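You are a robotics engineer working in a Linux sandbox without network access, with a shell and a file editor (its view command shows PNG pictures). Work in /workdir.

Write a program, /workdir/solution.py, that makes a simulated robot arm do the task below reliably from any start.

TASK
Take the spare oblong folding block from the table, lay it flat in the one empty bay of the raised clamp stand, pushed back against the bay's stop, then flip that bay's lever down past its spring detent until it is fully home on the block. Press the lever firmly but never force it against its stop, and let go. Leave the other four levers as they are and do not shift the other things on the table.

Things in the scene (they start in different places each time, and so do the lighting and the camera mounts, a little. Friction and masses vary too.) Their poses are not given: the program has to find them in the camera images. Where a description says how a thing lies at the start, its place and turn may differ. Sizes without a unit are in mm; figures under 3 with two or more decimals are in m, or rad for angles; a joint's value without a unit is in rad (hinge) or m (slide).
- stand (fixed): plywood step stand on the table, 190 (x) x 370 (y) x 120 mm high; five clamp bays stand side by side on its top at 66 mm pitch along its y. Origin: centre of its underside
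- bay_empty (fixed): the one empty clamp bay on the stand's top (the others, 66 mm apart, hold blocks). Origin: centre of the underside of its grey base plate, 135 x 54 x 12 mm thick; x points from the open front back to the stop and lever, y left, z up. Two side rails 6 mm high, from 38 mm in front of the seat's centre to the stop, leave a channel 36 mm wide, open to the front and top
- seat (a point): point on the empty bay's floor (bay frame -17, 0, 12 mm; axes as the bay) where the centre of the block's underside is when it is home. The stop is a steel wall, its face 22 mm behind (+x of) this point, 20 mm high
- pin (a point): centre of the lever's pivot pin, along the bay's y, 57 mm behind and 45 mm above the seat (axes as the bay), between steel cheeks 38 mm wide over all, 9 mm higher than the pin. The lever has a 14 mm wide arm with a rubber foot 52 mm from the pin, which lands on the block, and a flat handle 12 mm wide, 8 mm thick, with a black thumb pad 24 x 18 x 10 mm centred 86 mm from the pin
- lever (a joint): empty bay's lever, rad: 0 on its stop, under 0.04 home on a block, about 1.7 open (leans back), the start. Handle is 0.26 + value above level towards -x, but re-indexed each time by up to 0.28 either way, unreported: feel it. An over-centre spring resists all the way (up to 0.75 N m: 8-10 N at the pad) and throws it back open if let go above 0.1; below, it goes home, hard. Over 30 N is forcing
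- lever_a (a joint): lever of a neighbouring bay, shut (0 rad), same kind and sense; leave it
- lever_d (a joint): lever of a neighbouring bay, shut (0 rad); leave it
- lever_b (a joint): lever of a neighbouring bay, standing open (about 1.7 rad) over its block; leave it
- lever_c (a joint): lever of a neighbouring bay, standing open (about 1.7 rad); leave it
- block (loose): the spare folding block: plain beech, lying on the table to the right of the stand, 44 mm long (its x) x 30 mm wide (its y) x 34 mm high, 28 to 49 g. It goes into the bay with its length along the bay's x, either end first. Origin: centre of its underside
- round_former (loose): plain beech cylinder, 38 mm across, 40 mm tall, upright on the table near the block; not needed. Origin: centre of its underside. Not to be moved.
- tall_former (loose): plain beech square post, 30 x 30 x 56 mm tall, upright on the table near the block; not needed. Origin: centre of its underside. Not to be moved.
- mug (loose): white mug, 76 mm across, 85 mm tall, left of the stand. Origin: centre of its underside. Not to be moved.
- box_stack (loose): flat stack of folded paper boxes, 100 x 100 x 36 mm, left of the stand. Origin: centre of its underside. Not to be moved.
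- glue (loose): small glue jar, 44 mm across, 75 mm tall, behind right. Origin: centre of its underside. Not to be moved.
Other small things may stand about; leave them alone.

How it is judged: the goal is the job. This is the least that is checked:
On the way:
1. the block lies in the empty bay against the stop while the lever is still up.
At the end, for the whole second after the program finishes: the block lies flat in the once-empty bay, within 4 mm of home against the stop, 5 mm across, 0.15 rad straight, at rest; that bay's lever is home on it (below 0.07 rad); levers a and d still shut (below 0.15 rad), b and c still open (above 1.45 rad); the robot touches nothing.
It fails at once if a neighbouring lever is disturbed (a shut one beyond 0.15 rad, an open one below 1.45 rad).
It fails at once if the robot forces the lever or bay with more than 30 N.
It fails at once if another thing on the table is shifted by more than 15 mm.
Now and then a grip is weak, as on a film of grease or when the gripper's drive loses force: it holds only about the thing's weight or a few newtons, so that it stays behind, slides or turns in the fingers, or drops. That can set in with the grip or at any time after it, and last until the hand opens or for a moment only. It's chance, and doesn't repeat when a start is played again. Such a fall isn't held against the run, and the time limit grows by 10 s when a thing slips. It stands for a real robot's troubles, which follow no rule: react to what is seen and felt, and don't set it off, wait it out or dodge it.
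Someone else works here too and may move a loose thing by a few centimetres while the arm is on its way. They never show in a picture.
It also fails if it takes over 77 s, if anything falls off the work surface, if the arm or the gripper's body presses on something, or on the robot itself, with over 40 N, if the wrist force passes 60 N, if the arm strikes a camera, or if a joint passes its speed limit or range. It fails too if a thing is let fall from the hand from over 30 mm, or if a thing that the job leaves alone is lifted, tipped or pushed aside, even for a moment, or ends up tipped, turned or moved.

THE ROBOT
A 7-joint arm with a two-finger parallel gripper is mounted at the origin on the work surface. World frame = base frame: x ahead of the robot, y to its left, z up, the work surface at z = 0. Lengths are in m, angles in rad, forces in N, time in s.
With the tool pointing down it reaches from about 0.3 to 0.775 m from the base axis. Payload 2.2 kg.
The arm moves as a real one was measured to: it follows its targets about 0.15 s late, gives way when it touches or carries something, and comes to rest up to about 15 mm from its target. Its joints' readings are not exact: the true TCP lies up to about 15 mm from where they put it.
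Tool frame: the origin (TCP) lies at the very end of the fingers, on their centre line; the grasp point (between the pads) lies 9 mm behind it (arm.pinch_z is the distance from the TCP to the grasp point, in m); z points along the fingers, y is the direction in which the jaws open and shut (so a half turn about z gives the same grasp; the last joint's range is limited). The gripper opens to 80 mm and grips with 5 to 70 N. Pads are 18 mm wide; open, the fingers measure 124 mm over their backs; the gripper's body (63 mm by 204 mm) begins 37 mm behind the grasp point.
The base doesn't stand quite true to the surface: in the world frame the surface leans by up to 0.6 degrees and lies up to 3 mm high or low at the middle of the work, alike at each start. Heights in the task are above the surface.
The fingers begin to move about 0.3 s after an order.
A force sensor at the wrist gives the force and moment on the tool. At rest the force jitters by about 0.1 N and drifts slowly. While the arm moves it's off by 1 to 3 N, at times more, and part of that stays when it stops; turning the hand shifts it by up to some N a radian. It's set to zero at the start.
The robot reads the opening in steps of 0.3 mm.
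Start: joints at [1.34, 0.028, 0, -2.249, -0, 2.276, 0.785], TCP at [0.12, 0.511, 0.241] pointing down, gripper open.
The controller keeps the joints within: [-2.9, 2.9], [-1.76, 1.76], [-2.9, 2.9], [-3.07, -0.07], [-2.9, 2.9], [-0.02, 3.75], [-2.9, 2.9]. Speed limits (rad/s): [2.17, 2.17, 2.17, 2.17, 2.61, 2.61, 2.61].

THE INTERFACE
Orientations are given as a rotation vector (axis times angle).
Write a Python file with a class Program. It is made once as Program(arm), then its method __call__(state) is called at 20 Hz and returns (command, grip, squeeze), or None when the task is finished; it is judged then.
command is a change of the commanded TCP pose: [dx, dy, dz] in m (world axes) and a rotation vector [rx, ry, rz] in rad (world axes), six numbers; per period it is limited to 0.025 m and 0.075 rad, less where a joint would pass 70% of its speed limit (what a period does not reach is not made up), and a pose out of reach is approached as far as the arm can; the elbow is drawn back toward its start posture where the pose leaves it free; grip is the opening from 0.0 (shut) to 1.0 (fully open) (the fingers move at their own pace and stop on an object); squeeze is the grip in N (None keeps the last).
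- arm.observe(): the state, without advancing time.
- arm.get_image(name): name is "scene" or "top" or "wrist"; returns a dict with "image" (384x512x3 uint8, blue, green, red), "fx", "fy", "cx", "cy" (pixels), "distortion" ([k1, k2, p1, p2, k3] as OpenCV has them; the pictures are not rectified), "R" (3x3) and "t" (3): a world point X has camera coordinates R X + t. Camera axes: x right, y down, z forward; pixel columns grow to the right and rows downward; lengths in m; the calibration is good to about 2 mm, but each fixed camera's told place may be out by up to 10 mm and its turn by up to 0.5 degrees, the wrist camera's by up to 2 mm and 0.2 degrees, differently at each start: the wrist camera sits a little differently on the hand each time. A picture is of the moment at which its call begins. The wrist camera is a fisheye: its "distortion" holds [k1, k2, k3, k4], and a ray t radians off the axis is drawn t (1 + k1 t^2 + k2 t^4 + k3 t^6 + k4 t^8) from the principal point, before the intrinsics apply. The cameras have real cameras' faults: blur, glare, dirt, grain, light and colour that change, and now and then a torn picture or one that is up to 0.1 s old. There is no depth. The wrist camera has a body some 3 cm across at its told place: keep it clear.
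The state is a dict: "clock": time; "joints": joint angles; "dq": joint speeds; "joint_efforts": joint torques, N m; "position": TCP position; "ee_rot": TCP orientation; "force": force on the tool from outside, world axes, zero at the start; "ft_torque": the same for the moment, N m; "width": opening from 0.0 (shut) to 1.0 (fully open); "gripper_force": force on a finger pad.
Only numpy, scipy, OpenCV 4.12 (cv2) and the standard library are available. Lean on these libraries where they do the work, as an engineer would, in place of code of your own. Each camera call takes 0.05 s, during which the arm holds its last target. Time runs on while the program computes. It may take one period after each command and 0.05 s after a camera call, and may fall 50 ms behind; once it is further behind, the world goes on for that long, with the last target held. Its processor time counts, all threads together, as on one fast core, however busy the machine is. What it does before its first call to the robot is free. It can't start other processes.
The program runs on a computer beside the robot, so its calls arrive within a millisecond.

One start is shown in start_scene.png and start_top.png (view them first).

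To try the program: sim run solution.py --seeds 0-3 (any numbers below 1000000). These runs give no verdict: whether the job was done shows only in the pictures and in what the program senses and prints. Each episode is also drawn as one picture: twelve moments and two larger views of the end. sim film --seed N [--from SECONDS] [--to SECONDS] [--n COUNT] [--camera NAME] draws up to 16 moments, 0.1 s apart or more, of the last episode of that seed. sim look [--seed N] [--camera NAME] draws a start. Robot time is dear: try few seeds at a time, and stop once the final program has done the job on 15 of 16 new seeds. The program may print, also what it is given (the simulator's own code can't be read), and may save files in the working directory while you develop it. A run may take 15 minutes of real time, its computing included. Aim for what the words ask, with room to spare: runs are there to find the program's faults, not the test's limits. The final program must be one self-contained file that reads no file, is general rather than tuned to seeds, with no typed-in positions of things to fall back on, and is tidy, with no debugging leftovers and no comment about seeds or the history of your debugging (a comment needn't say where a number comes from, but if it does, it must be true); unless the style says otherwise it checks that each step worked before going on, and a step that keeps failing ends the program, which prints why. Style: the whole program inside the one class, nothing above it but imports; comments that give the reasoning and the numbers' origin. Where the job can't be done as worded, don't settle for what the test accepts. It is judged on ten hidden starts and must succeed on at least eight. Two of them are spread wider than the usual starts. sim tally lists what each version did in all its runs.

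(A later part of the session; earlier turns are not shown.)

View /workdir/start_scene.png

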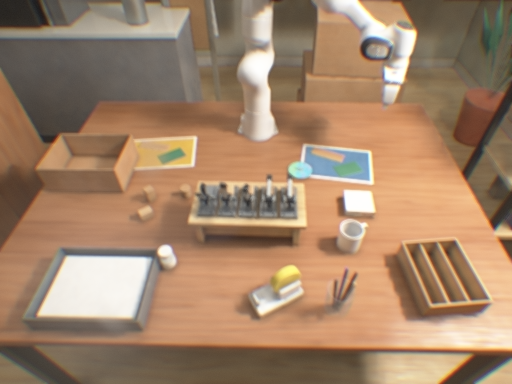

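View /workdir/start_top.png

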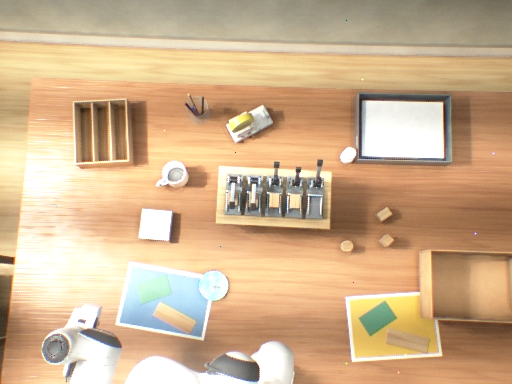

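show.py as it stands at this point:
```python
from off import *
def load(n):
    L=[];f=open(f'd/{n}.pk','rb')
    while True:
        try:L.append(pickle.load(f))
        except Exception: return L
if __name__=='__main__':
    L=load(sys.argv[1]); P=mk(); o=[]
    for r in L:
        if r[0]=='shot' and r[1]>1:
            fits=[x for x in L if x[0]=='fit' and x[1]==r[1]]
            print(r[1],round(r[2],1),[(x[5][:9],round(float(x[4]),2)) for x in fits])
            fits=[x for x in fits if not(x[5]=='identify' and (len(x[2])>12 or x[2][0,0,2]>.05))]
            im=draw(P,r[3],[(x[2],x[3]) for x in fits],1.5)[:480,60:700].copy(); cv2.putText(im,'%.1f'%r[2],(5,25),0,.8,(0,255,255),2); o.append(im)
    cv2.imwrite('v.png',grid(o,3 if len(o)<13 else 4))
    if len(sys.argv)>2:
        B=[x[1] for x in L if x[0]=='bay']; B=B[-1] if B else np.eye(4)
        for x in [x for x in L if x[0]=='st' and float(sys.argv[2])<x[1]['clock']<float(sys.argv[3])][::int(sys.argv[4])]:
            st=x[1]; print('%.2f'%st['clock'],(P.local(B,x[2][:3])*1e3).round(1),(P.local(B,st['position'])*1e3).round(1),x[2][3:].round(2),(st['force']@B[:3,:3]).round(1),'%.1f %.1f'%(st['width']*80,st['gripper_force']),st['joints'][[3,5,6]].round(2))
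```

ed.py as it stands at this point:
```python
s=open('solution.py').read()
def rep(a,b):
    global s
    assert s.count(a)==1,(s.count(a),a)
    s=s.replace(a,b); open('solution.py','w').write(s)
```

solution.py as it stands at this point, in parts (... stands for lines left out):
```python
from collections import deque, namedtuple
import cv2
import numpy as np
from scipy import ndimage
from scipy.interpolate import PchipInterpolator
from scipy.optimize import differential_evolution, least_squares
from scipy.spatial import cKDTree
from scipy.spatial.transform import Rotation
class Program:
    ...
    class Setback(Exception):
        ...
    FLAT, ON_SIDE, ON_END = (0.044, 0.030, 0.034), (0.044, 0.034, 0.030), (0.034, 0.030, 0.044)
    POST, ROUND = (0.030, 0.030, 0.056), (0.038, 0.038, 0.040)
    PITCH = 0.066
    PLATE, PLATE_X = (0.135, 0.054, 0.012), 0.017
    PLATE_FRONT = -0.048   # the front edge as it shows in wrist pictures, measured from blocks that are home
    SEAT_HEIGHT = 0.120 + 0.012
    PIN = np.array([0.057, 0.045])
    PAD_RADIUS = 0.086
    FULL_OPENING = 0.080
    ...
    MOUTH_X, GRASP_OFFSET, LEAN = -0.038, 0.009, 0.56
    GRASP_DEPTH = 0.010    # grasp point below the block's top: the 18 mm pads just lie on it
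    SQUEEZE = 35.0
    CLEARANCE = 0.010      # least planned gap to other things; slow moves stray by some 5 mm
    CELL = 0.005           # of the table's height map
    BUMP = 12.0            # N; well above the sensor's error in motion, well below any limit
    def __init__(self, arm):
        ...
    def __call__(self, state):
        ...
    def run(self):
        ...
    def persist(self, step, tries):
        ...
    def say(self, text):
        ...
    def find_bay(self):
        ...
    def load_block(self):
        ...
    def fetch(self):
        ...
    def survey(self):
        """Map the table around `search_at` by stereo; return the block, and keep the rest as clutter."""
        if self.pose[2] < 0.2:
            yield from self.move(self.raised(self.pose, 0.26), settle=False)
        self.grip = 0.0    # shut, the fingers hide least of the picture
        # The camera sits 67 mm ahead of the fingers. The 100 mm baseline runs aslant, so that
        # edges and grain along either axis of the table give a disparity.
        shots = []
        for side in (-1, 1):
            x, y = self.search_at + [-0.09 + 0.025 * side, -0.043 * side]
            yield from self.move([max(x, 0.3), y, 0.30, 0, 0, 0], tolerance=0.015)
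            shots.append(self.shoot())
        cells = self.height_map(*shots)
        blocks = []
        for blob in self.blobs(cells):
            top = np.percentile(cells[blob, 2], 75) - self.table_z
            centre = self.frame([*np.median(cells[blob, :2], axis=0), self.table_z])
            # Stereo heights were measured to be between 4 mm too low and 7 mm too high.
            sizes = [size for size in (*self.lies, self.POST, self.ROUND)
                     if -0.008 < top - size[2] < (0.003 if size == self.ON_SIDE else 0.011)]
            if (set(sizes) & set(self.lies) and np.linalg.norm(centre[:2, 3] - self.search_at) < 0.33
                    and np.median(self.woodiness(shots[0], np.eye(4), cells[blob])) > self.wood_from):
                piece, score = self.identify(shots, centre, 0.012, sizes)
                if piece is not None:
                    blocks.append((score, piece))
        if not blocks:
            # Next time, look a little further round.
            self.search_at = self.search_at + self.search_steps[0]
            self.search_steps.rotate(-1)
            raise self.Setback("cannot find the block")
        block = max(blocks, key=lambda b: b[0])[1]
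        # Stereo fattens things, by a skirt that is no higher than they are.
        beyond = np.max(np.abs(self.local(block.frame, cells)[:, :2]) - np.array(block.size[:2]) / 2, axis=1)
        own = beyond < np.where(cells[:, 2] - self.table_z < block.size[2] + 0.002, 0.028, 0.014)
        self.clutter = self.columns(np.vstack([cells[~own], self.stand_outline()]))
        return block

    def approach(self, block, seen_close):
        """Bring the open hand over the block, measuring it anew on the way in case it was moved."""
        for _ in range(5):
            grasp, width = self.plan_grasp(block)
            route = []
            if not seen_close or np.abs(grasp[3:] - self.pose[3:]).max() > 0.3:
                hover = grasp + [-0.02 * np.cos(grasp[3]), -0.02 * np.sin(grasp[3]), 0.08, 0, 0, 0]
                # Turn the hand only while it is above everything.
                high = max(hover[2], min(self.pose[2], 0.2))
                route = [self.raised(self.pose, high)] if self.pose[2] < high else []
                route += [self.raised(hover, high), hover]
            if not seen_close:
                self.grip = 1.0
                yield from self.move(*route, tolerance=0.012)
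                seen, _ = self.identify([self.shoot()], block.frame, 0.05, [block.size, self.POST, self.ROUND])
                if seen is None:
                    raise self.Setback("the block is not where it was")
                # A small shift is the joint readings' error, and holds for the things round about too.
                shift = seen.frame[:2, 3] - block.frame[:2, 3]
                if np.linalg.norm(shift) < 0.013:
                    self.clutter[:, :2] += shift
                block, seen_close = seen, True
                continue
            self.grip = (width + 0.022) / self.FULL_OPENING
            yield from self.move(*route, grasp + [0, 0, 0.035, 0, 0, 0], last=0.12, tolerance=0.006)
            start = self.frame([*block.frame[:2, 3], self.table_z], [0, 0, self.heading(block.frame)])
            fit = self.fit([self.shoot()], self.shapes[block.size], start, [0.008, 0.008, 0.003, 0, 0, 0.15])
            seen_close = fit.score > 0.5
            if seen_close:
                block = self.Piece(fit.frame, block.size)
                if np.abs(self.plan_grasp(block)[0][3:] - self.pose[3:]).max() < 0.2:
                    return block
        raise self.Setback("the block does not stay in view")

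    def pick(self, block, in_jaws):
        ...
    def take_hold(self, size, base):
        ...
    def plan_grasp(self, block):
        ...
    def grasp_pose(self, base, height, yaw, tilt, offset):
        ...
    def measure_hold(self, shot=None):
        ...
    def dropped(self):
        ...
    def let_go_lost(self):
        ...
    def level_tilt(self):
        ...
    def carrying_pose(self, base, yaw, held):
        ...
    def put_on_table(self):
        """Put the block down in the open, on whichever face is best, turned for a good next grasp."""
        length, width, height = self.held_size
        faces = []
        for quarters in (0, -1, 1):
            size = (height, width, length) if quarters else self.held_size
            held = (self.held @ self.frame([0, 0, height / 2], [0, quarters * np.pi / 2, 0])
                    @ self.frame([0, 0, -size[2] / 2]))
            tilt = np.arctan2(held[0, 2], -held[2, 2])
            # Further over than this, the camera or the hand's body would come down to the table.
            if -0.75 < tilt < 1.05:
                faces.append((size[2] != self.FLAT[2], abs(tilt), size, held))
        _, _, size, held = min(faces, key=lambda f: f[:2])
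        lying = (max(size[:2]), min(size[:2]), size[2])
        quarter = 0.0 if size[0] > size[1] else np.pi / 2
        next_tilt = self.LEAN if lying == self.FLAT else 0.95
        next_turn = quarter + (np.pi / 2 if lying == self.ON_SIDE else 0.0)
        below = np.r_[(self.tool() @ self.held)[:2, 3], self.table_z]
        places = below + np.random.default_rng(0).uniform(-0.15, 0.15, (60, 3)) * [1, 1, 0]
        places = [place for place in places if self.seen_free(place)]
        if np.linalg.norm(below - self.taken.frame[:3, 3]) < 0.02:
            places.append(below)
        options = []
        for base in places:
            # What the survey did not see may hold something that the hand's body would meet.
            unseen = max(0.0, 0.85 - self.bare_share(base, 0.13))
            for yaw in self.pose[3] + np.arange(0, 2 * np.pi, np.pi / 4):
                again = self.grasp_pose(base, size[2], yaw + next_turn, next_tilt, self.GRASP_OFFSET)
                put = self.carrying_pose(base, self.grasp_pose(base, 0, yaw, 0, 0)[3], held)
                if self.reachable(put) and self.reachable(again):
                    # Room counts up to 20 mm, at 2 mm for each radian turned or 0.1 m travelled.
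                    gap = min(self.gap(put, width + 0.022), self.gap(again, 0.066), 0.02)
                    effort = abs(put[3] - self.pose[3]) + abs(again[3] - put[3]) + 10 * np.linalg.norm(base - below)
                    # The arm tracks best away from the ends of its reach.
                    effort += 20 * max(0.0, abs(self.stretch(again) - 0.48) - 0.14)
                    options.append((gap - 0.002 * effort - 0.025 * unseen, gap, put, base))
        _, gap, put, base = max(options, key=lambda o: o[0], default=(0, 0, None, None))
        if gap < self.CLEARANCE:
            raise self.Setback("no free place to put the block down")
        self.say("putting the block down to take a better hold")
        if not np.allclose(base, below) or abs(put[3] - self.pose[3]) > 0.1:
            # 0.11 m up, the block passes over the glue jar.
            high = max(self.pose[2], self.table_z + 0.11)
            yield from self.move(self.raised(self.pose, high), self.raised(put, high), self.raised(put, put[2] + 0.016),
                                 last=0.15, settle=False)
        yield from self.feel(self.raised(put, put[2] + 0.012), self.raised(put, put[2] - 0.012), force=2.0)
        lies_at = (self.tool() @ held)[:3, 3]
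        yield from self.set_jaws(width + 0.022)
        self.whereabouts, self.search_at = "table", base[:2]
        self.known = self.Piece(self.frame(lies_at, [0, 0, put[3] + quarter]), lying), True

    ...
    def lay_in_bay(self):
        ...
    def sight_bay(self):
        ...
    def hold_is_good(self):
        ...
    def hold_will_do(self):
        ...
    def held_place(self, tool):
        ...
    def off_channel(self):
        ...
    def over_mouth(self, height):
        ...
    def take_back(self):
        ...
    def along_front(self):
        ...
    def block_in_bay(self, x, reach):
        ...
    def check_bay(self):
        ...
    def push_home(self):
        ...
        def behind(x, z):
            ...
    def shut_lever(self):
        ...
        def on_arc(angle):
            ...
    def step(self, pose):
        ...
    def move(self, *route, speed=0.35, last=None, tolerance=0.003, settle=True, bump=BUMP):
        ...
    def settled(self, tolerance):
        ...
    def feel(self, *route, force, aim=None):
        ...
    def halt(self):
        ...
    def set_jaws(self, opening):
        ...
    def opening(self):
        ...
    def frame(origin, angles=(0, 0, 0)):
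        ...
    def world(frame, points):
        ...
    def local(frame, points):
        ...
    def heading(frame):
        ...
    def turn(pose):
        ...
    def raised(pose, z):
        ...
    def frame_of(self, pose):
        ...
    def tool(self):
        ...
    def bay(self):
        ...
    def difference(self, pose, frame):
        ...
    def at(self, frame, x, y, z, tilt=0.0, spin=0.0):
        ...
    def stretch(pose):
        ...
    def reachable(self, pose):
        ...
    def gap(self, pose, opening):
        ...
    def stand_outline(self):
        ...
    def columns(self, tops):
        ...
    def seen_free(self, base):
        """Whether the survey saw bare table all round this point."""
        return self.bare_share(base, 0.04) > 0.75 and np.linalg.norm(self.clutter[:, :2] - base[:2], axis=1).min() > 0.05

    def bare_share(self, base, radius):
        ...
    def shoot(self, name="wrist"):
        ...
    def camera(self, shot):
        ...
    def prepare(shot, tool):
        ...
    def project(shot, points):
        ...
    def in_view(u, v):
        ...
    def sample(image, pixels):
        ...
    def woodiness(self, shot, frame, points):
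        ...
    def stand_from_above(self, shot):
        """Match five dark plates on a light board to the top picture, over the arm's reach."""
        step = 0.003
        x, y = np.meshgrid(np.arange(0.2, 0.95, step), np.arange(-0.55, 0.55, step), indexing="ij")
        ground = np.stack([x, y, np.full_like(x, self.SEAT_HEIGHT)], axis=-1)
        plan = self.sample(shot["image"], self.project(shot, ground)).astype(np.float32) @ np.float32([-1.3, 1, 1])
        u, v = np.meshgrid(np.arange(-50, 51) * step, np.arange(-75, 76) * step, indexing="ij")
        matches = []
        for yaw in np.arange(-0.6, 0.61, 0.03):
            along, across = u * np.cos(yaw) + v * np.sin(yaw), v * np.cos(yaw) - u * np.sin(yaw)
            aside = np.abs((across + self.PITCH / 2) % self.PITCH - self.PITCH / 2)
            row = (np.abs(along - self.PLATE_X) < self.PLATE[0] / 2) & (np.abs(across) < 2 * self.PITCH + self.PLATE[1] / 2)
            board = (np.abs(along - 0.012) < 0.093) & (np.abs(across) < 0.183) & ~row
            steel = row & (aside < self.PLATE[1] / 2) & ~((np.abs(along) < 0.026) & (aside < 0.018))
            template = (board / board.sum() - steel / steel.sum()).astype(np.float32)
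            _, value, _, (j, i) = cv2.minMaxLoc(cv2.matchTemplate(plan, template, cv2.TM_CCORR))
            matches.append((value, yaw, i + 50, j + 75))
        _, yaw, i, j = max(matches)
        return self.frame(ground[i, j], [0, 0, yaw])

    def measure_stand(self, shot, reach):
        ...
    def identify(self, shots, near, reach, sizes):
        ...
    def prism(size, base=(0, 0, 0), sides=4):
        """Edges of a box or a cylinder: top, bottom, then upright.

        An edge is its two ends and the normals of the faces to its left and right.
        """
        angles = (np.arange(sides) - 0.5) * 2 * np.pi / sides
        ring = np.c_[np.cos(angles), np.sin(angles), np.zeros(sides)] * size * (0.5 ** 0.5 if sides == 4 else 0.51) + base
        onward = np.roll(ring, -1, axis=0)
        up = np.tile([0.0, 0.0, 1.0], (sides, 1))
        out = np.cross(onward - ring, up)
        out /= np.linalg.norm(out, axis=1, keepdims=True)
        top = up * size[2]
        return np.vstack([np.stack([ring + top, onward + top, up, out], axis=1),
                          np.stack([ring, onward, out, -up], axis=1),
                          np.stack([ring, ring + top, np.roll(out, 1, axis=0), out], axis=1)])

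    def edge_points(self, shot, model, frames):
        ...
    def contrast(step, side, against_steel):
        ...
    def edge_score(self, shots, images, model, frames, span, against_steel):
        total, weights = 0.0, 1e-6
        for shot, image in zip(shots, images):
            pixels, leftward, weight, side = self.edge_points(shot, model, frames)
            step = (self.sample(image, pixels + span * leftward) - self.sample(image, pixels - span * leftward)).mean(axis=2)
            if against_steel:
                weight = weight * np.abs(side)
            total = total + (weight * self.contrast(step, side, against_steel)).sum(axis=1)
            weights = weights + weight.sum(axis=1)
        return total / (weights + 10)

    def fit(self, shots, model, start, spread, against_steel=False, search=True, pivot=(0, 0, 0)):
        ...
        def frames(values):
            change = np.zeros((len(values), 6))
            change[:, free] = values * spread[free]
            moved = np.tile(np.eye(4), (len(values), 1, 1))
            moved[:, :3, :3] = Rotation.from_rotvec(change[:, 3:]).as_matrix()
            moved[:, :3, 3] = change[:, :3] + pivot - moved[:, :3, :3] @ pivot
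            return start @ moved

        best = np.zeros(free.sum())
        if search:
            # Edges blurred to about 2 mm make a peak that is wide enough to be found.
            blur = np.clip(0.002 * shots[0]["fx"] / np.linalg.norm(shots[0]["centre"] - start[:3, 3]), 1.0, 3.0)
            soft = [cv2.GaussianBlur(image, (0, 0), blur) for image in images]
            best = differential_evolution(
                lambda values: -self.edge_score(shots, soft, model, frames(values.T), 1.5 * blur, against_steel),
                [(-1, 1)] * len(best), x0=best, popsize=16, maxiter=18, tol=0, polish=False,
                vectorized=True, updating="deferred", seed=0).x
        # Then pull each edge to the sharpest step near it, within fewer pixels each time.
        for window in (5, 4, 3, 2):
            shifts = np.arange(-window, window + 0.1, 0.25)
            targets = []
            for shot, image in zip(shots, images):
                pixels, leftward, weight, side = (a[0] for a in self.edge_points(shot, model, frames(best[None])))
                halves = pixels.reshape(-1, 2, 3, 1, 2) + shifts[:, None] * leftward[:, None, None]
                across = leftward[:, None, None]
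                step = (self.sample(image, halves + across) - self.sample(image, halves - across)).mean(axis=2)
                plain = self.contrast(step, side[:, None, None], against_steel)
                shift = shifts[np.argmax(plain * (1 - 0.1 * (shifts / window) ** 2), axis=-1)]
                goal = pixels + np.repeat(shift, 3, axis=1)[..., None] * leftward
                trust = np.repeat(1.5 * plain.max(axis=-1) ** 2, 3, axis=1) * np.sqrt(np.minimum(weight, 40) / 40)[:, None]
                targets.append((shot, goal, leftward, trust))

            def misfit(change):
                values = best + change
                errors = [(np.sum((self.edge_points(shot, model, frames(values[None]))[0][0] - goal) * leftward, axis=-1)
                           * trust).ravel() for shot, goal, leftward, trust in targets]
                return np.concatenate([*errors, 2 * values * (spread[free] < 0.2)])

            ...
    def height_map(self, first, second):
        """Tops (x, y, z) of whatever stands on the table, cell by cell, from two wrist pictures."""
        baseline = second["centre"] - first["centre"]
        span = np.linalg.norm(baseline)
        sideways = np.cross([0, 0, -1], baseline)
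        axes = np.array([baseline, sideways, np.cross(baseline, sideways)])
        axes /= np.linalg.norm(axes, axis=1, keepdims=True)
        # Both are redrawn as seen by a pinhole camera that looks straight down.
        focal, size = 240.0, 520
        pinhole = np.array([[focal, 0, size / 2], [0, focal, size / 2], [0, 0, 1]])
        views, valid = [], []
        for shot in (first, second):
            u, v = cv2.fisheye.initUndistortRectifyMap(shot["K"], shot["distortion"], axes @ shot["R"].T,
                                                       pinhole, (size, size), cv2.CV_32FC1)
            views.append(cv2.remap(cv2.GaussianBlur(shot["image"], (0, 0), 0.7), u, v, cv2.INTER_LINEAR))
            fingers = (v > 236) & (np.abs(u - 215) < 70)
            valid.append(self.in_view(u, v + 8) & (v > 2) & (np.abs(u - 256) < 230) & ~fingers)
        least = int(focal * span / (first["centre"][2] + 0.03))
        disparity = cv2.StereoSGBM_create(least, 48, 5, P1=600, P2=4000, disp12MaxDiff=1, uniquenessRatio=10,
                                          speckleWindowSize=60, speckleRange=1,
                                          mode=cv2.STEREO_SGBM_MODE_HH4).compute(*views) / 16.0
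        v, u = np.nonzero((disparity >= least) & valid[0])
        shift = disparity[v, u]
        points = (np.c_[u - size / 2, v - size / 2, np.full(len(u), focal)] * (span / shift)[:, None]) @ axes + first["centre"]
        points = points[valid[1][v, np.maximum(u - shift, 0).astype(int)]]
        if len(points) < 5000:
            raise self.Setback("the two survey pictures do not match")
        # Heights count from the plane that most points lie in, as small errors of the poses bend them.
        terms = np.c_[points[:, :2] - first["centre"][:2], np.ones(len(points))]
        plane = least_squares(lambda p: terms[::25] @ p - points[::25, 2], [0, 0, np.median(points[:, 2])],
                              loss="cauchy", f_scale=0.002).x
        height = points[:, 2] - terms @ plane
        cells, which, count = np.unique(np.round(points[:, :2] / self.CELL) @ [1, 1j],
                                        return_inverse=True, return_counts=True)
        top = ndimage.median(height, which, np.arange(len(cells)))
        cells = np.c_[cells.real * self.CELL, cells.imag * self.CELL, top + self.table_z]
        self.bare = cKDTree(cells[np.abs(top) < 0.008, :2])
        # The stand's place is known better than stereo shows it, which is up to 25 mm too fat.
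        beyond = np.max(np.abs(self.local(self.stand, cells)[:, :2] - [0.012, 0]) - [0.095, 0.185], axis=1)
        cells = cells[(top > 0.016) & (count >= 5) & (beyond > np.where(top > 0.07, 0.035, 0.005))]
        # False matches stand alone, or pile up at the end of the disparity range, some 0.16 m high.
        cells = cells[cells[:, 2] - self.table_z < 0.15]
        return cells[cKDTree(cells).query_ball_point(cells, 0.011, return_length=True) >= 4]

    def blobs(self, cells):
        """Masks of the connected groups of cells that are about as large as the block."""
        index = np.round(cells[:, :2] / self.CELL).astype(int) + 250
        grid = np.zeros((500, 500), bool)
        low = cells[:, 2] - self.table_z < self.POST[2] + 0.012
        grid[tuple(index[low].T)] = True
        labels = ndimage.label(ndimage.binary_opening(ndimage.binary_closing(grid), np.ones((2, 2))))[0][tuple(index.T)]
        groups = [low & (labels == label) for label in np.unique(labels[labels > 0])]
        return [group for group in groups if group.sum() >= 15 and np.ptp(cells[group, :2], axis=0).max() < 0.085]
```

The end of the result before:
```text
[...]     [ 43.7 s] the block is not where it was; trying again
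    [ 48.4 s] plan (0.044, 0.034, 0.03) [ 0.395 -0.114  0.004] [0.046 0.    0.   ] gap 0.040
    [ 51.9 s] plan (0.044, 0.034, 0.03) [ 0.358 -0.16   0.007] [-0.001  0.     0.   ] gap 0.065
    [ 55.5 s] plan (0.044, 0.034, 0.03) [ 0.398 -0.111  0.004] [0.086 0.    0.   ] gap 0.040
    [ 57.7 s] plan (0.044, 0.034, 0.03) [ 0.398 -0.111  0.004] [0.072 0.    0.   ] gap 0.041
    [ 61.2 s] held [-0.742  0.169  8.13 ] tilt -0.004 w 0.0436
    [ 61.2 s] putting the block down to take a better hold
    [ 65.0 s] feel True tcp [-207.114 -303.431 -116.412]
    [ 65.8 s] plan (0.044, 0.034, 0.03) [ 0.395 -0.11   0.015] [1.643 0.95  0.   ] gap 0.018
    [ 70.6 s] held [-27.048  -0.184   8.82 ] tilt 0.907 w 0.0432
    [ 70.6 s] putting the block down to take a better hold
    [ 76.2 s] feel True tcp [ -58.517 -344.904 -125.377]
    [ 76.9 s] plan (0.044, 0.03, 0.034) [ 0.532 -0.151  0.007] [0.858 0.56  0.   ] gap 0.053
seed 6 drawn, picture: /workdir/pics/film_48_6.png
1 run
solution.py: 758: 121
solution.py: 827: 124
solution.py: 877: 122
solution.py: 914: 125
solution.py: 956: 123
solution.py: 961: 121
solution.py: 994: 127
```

```bash
cd /workdir && python show.py L614_116
```

View /workdir/v.png

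```text
2 3.5 [('measure_s', 0.58)]
3 6.2 [('identify', 0.49), ('identify', 0.62), ('identify', 0.71), ('identify', 0.54), ('identify', 0.46)]
4 7.7 []
5 11.3 [('identify', 0.74), ('identify', 0.5), ('identify', 0.49)]
6 13.2 [('approach', 0.69)]
7 17.0 [('measure_h', 0.64), ('measure_h', 0.62), ('measure_h', 0.62)]
8 21.8 [('identify', 0.57), ('identify', 0.59), ('identify', 0.66)]
9 23.4 []
10 25.7 [('identify', 0.56), ('identify', 0.59), ('identify', 0.67)]
11 27.6 []
12 30.1 [('identify', 0.63), ('identify', 0.63), ('identify', 0.51), ('identify', 0.58), ('identify', 0.66)]
13 32.0 []
14 35.3 [('identify', 0.5), ('identify', 0.43), ('identify', 0.45)]
15 38.3 [('identify', 0.63), ('identify', 0.64), ('identify', 0.49), ('identify', 0.58), ('identify', 0.65), ('identify', 0.51), ('identify', 0.51)]
16 40.1 []
17 43.7 [('identify', 0.46), ('identify', 0.49), ('identify', 0.45)]
18 46.6 [('identify', 0.64), ('identify', 0.65), ('identify', 0.65), ('identify', 0.66), ('identify', 0.5), ('identify', 0.59), ('identify', 0.66)]
19 48.4 []
20 51.9 [('identify', 0.52), ('identify', 0.41), ('identify', 0.45)]
21 53.8 [('approach', 0.35)]
22 55.5 [('identify', 0.63), ('identify', 0.4), ('identify', 0.42)]
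23 57.7 [('approach', 0.64)]
24 61.2 [('measure_h', 0.57), ('measure_h', 0.6), ('measure_h', 0.55)]
25 70.6 [('measure_h', 0.43), ('measure_h', 0.68), ('measure_h', 0.67)]
```

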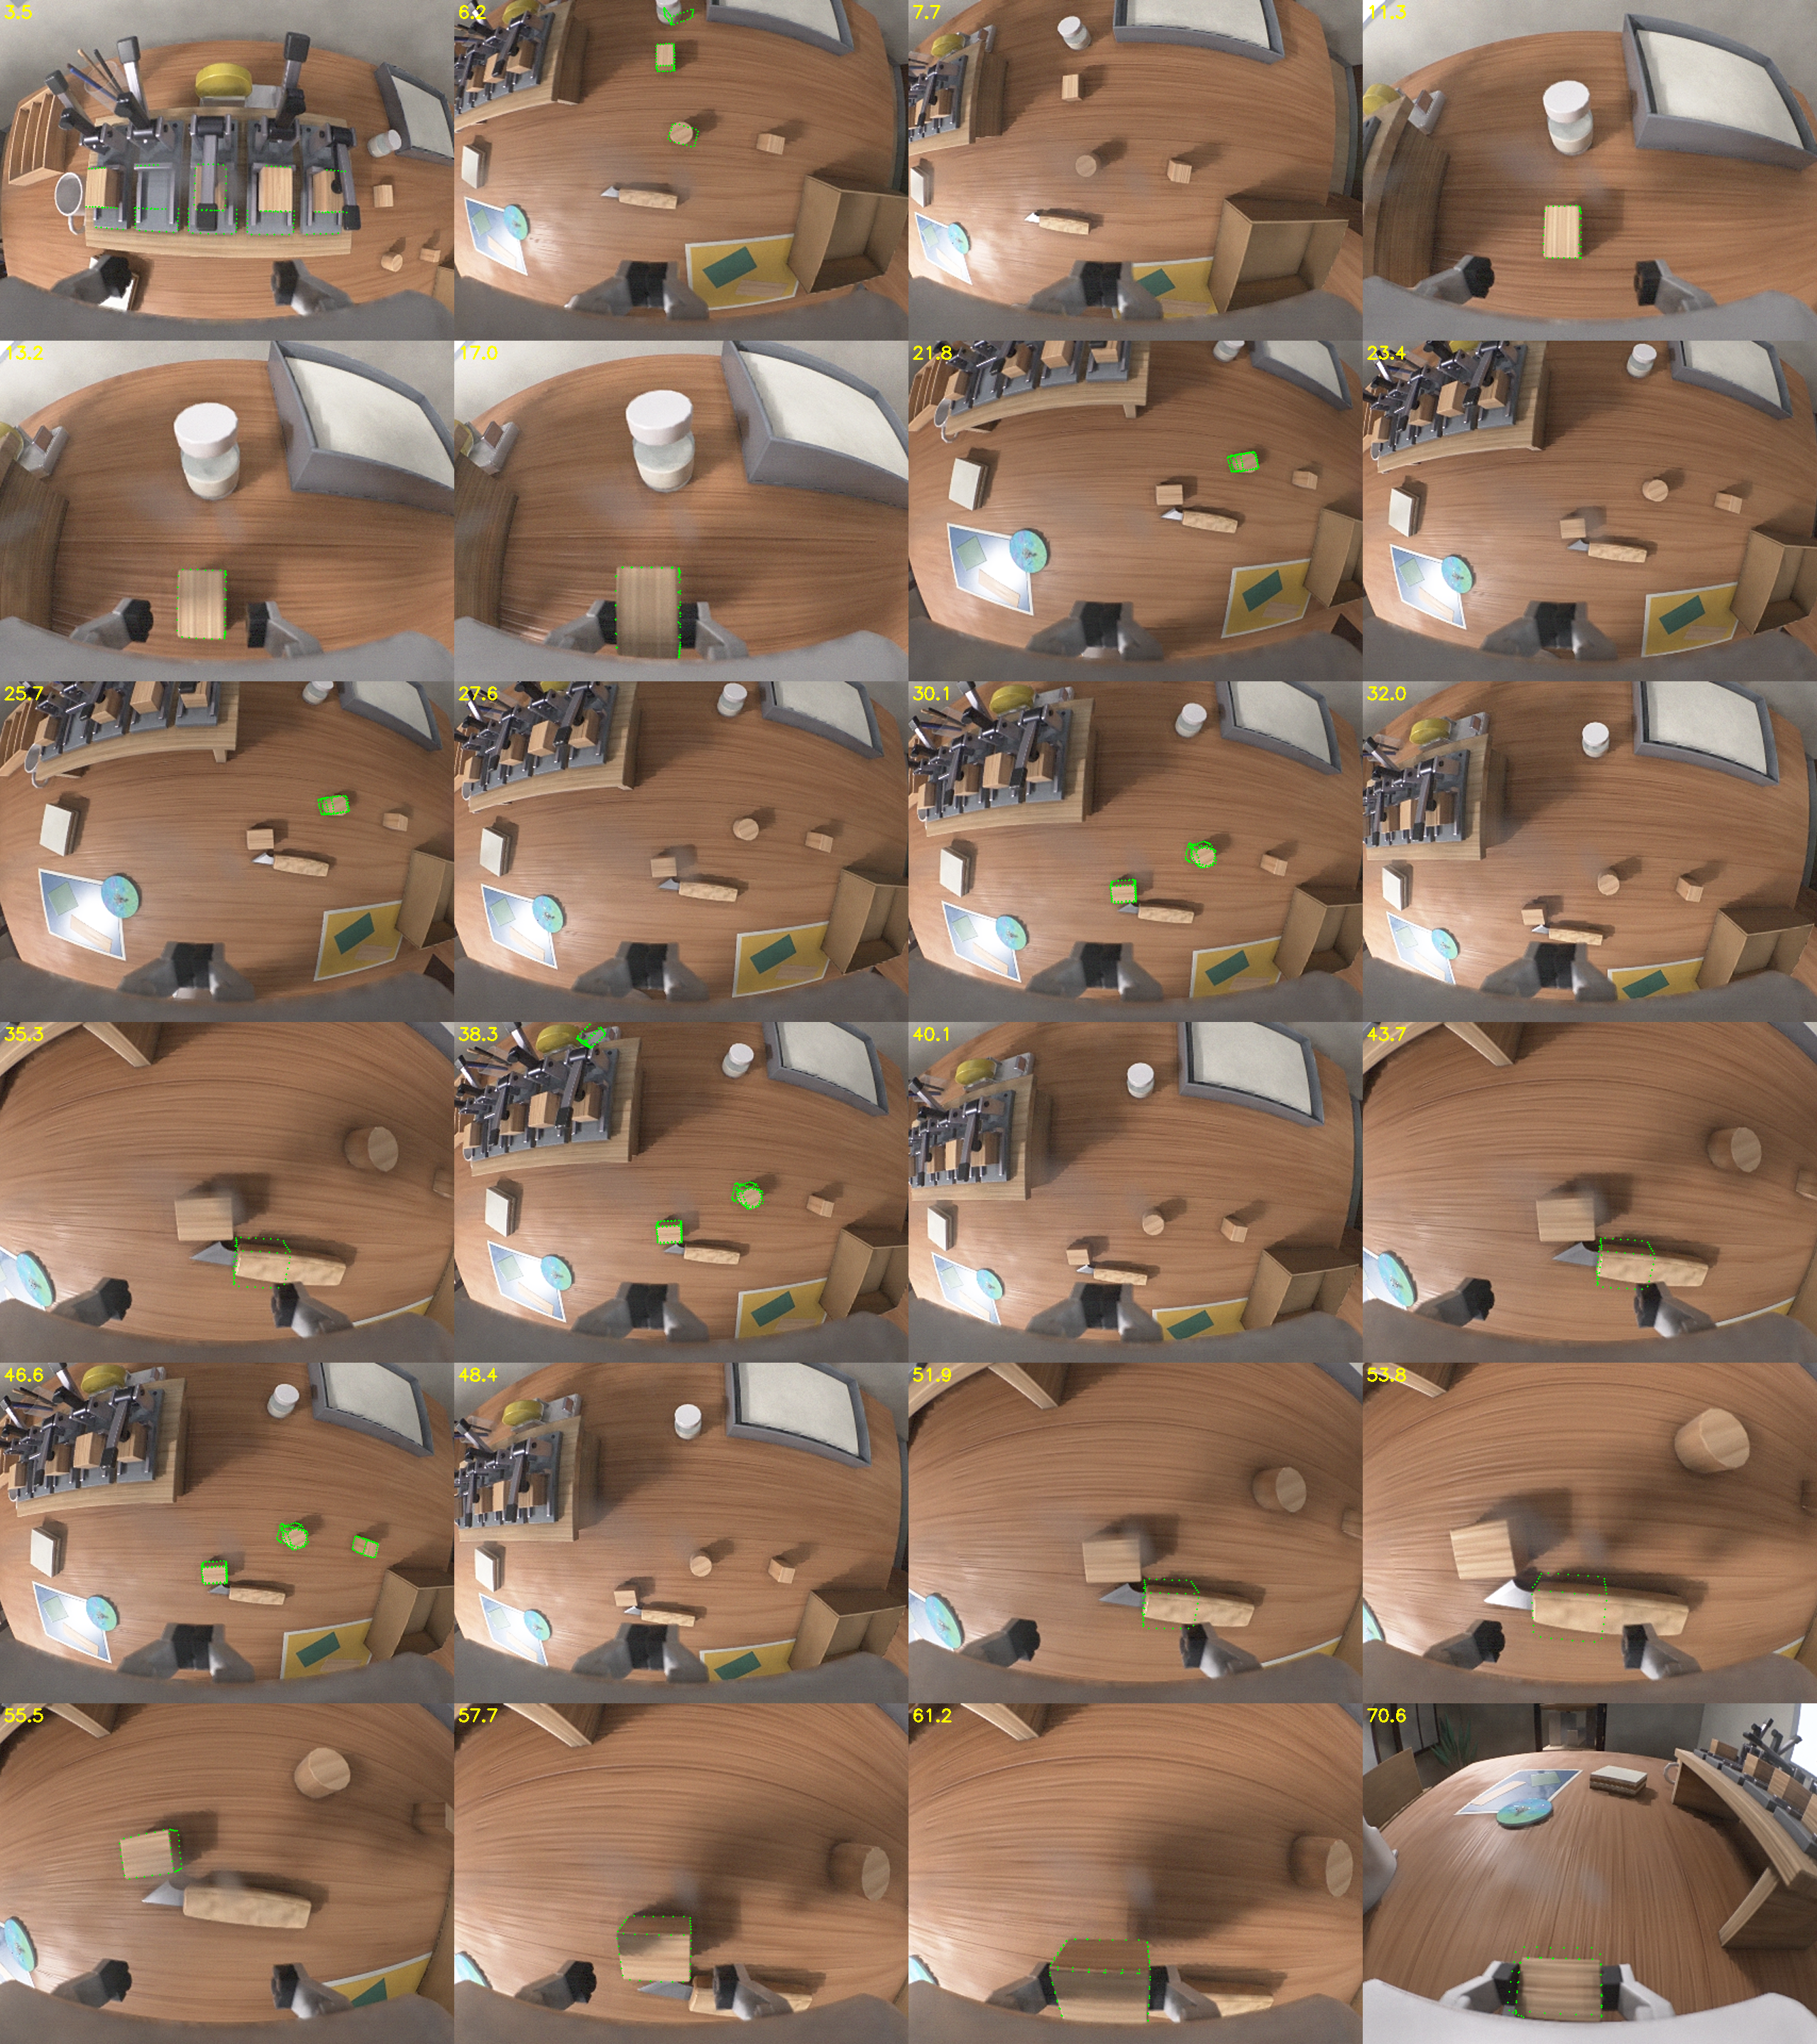

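```bash
cd /workdir && cat > e1.py <<'EOF'
from ed import *
rep('''                seen, _ = self.identify([self.shoot()], block.frame, 0.05, [block.size, self.POST, self.ROUND])
''','''                # A wide search alone can settle on a neighbour, so the old place is tried as well.
                shot, sizes = self.shoot(), [block.size, self.POST, self.ROUND]
                seen, _ = max((self.identify([shot], block.frame, reach, sizes) for reach in (0.012, 0.05)),
                              key=lambda found: found[1])
''')
rep('''        blocks = []
        for blob in self.blobs(cells):
''','''        blobs, blocks = self.blobs(cells), []
        for blob in blobs:
''')
rep('''                piece, score = self.identify(shots, centre, 0.012, sizes)
                if piece is not None:
                    blocks.append((score, piece))
''','''                reach = max(0.012, np.ptp(cells[blob, :2], axis=0).max() / 2 - 0.022)
                piece, score = self.identify(shots, centre, reach, sizes)
                if piece is not None:
                    blocks.append((score, piece, blob))
''')
rep('''        block = max(blocks, key=lambda b: b[0])[1]
''','''        _, block, blob = max(blocks, key=lambda b: b[0])
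''')
rep('''        own = beyond < np.where(cells[:, 2] - self.table_z < block.size[2] + 0.002, 0.028, 0.014)
''','''        skirt = (cells[:, 2] - self.table_z < block.size[2] + 0.002) & (blob | ~np.any(blobs, axis=0))
        own = beyond < np.where(skirt, 0.028, 0.014)
''')
rep('''        """Masks of the connected groups of cells that are about as large as the block."""''',
'''        """Masks of the connected groups of cells that are as high and as large as one or two wooden pieces."""''')
rep('''        low = cells[:, 2] - self.table_z < self.POST[2] + 0.012
        grid[tuple(index[low].T)] = True
        labels = ndimage.label(ndimage.binary_opening(ndimage.binary_closing(grid), np.ones((2, 2))))[0][tuple(index.T)]
        groups = [low & (labels == label) for''','''        height = cells[:, 2] - self.table_z
        likely = (height > self.ON_SIDE[2] - 0.006) & (height < self.POST[2] + 0.012)
        grid[tuple(index[likely].T)] = True
        grid = ndimage.binary_opening(ndimage.binary_closing(grid), np.ones((2, 2)))
        labels = ndimage.label(grid)[0][tuple(index.T)]
        groups = [likely & (labels == label) for''')
rep('axis=0).max() < 0.085]','axis=0).max() < 0.11]')
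rep('''                    # Room counts up to 20 mm, at 2 mm for each radian turned or 0.1 m travelled.
                    gap = min(self.gap(put, width + 0.022), self.gap(again, 0.066), 0.02)
''','''                    # Room counts up to 30 mm, as the block may end up 10 mm from its place; each
                    # radian turned or 0.1 m travelled costs 2 mm of it.
                    gap = min(self.gap(put, width + 0.022), self.gap(again, 0.066), 0.03)
''')
rep('''        return self.bare_share(base, 0.04) > 0.75 and np.linalg.norm(self.clutter[:, :2] - base[:2], axis=1).min() > 0.05
''','''        nearest = np.linalg.norm(self.clutter[:, :2] - base[:2], axis=1).min()
        return nearest > 0.05 and self.bare_share(base, 0.04) > 0.75
''')
rep('''            row = (np.abs(along - self.PLATE_X) < self.PLATE[0] / 2) & (np.abs(across) < 2 * self.PITCH + self.PLATE[1] / 2)
''','''            row = ((np.abs(along - self.PLATE_X) < self.PLATE[0] / 2)
                   & (np.abs(across) < 2 * self.PITCH + self.PLATE[1] / 2))
''')
rep('''        ring = np.c_[np.cos(angles), np.sin(angles), np.zeros(sides)] * size * (0.5 ** 0.5 if sides == 4 else 0.51) + base
''','''        corner = 0.5 ** 0.5 if sides == 4 else 0.51
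        ring = np.c_[np.cos(angles), np.sin(angles), np.zeros(sides)] * size * corner + base
''')
rep('''            step = (self.sample(image, pixels + span * leftward) - self.sample(image, pixels - span * leftward)).mean(axis=2)
''','''            across = span * leftward
            step = (self.sample(image, pixels + across) - self.sample(image, pixels - across)).mean(axis=2)
''')
rep('''                trust = np.repeat(1.5 * plain.max(axis=-1) ** 2, 3, axis=1) * np.sqrt(np.minimum(weight, 40) / 40)[:, None]
''','''                trust = np.repeat(1.5 * plain.max(axis=-1) ** 2, 3, axis=1)
                trust *= np.sqrt(np.minimum(weight, 40) / 40)[:, None]
''')
rep('''                values = best + change
                errors = [(np.sum((self.edge_points(shot, model, frames(values[None]))[0][0] - goal) * leftward, axis=-1)
''','''                values = best + change
                trial = frames(values[None])
                errors = [(np.sum((self.edge_points(shot, model, trial)[0][0] - goal) * leftward, axis=-1)
''')
rep('''        points = (np.c_[u - size / 2, v - size / 2, np.full(len(u), focal)] * (span / shift)[:, None]) @ axes + first["centre"]
''','''        rays = np.c_[u - size / 2, v - size / 2, np.full(len(u), focal)] @ axes
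        points = first["centre"] + rays * (span / shift)[:, None]
''')
EOF
python e1.py
cat > t10.py <<'EOF'
from show import *
def drain(g):
    try:
        while True: next(g)
    except StopIteration as e: return e.value
for f in sorted(glob.glob('d/L*')):
    n=f[2:-3]; L=load(n); P=mk(); sh={r[1]:P.prepare(dict(r[3]),r[3]['tool']) for r in L if r[0]=='shot'}
    if 4 not in sh or sh[4]['centre'][1]>-.1: continue
    P.stand=[r for r in L if r[0]=='fit'][0][3]; P.table_z=P.stand[2,3]-.132; P.wood_from=.2; P.pose=np.r_[.5,-.3,.3,0,0,0]
    P.move=lambda *a,**k: iter(())
    for k in ([3,8,10,12] if n=='L614_116' else [3]):
        if k>3: P.lies=[P.FLAT,P.ON_SIDE,P.ON_END]
        it=iter([sh[k],sh[k+1]]); P.shoot=lambda:next(it); P.search_at=(sh[k]['centre']+sh[k+1]['centre'])[:2]/2+[.02,0]
        t=time.process_time()
        try:
            b=drain(P.survey()); g,w=P.plan_grasp(b); print(n,k,b.size,b.frame[:3,3].round(3),g[3:].round(2),round(P.gap(g,w+.022),3),round(time.process_time()-t,2))
        except P.Setback as e: print(n,k,e)
    if n=='L614_116':
        for k in (14,17,20): print([ (lambda r:(r[0] and r[0].frame[:3,3].round(3),round(r[1],2)))(P.identify([sh[k]],b.frame,r,[b.size,P.POST,P.ROUND])) for r in (.012,.05)])
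EOF
python t10.py
```

```text
L452_-28 3 (0.044, 0.03, 0.034) [ 0.465 -0.37   0.005] [0.26 0.56 0.  ] 0.025 1.03
L461_128 3 (0.044, 0.03, 0.034) [ 0.548 -0.174  0.003] [-1.32  0.    0.  ] 0.029 1.0
L476_182 3 (0.044, 0.03, 0.034) [ 0.528 -0.273  0.005] [-2.11  0.56  0.  ] 0.037 1.01
L488_167 3 (0.044, 0.03, 0.034) [ 0.419 -0.428  0.004] [0.52 0.   0.  ] 0.026 0.85
L530_-10 3 (0.044, 0.03, 0.034) [ 0.549 -0.304  0.   ] [1.21 0.56 0.  ] 0.027 1.04
L551_182 3 (0.044, 0.03, 0.034) [ 0.593 -0.392  0.005] [-0.04  0.    0.  ] 0.044 1.29
L557_203 3 (0.044, 0.03, 0.034) [ 0.433 -0.287  0.005] [-1.38  0.56  0.  ] 0.058 0.82
L566_-7 3 (0.044, 0.03, 0.034) [ 0.383 -0.354  0.001] [0.65 0.   0.  ] 0.022 0.94
L566_-70 3 (0.044, 0.03, 0.034) [ 0.381 -0.426  0.003] [1.8 0.  0. ] 0.036 0.93
L566_101 3 (0.044, 0.03, 0.034) [ 0.531 -0.404  0.005] [-0.81  0.    0.  ] 0.029 0.97
L581_41 3 (0.044, 0.03, 0.034) [ 0.457 -0.229  0.006] [0.37 0.56 0.  ] 0.014 0.96
L611_8 3 (0.044, 0.03, 0.034) [ 0.489 -0.277  0.002] [1.23 0.   0.  ] 0.03 0.99
L614_116 3 (0.044, 0.03, 0.034) [ 0.61  -0.23   0.004] [0.02 0.56 0.  ] 0.026 1.09
L614_116 8 (0.044, 0.03, 0.034) [ 0.396 -0.115  0.007] [-1.5   0.56  0.  ] 0.02 1.21
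L614_116 10 (0.044, 0.03, 0.034) [ 0.396 -0.114  0.007] [-1.47  0.56  0.  ] 0.018 1.04
L614_116 12 (0.044, 0.034, 0.03) [ 0.395 -0.114  0.004] [0.06 0.   0.  ] 0.04 1.07
[(array([ 0.398, -0.111,  0.004]), np.float64(0.62)), (array([ 0.398, -0.111,  0.004]), np.float64(0.62))]
[(array([ 0.398, -0.111,  0.004]), np.float64(0.62)), (array([ 0.358, -0.16 ,  0.007]), np.float64(0.53))]
[(array([ 0.398, -0.111,  0.004]), np.float64(0.64)), (None, 0.0)]
L620_137 3 (0.044, 0.03, 0.034) [ 0.476 -0.203  0.005] [-0.34  0.56  0.  ] 0.072 1.02
L623_59 3 (0.044, 0.03, 0.034) [ 0.457 -0.186  0.005] [0.35 0.   0.  ] 0.016 1.01
```

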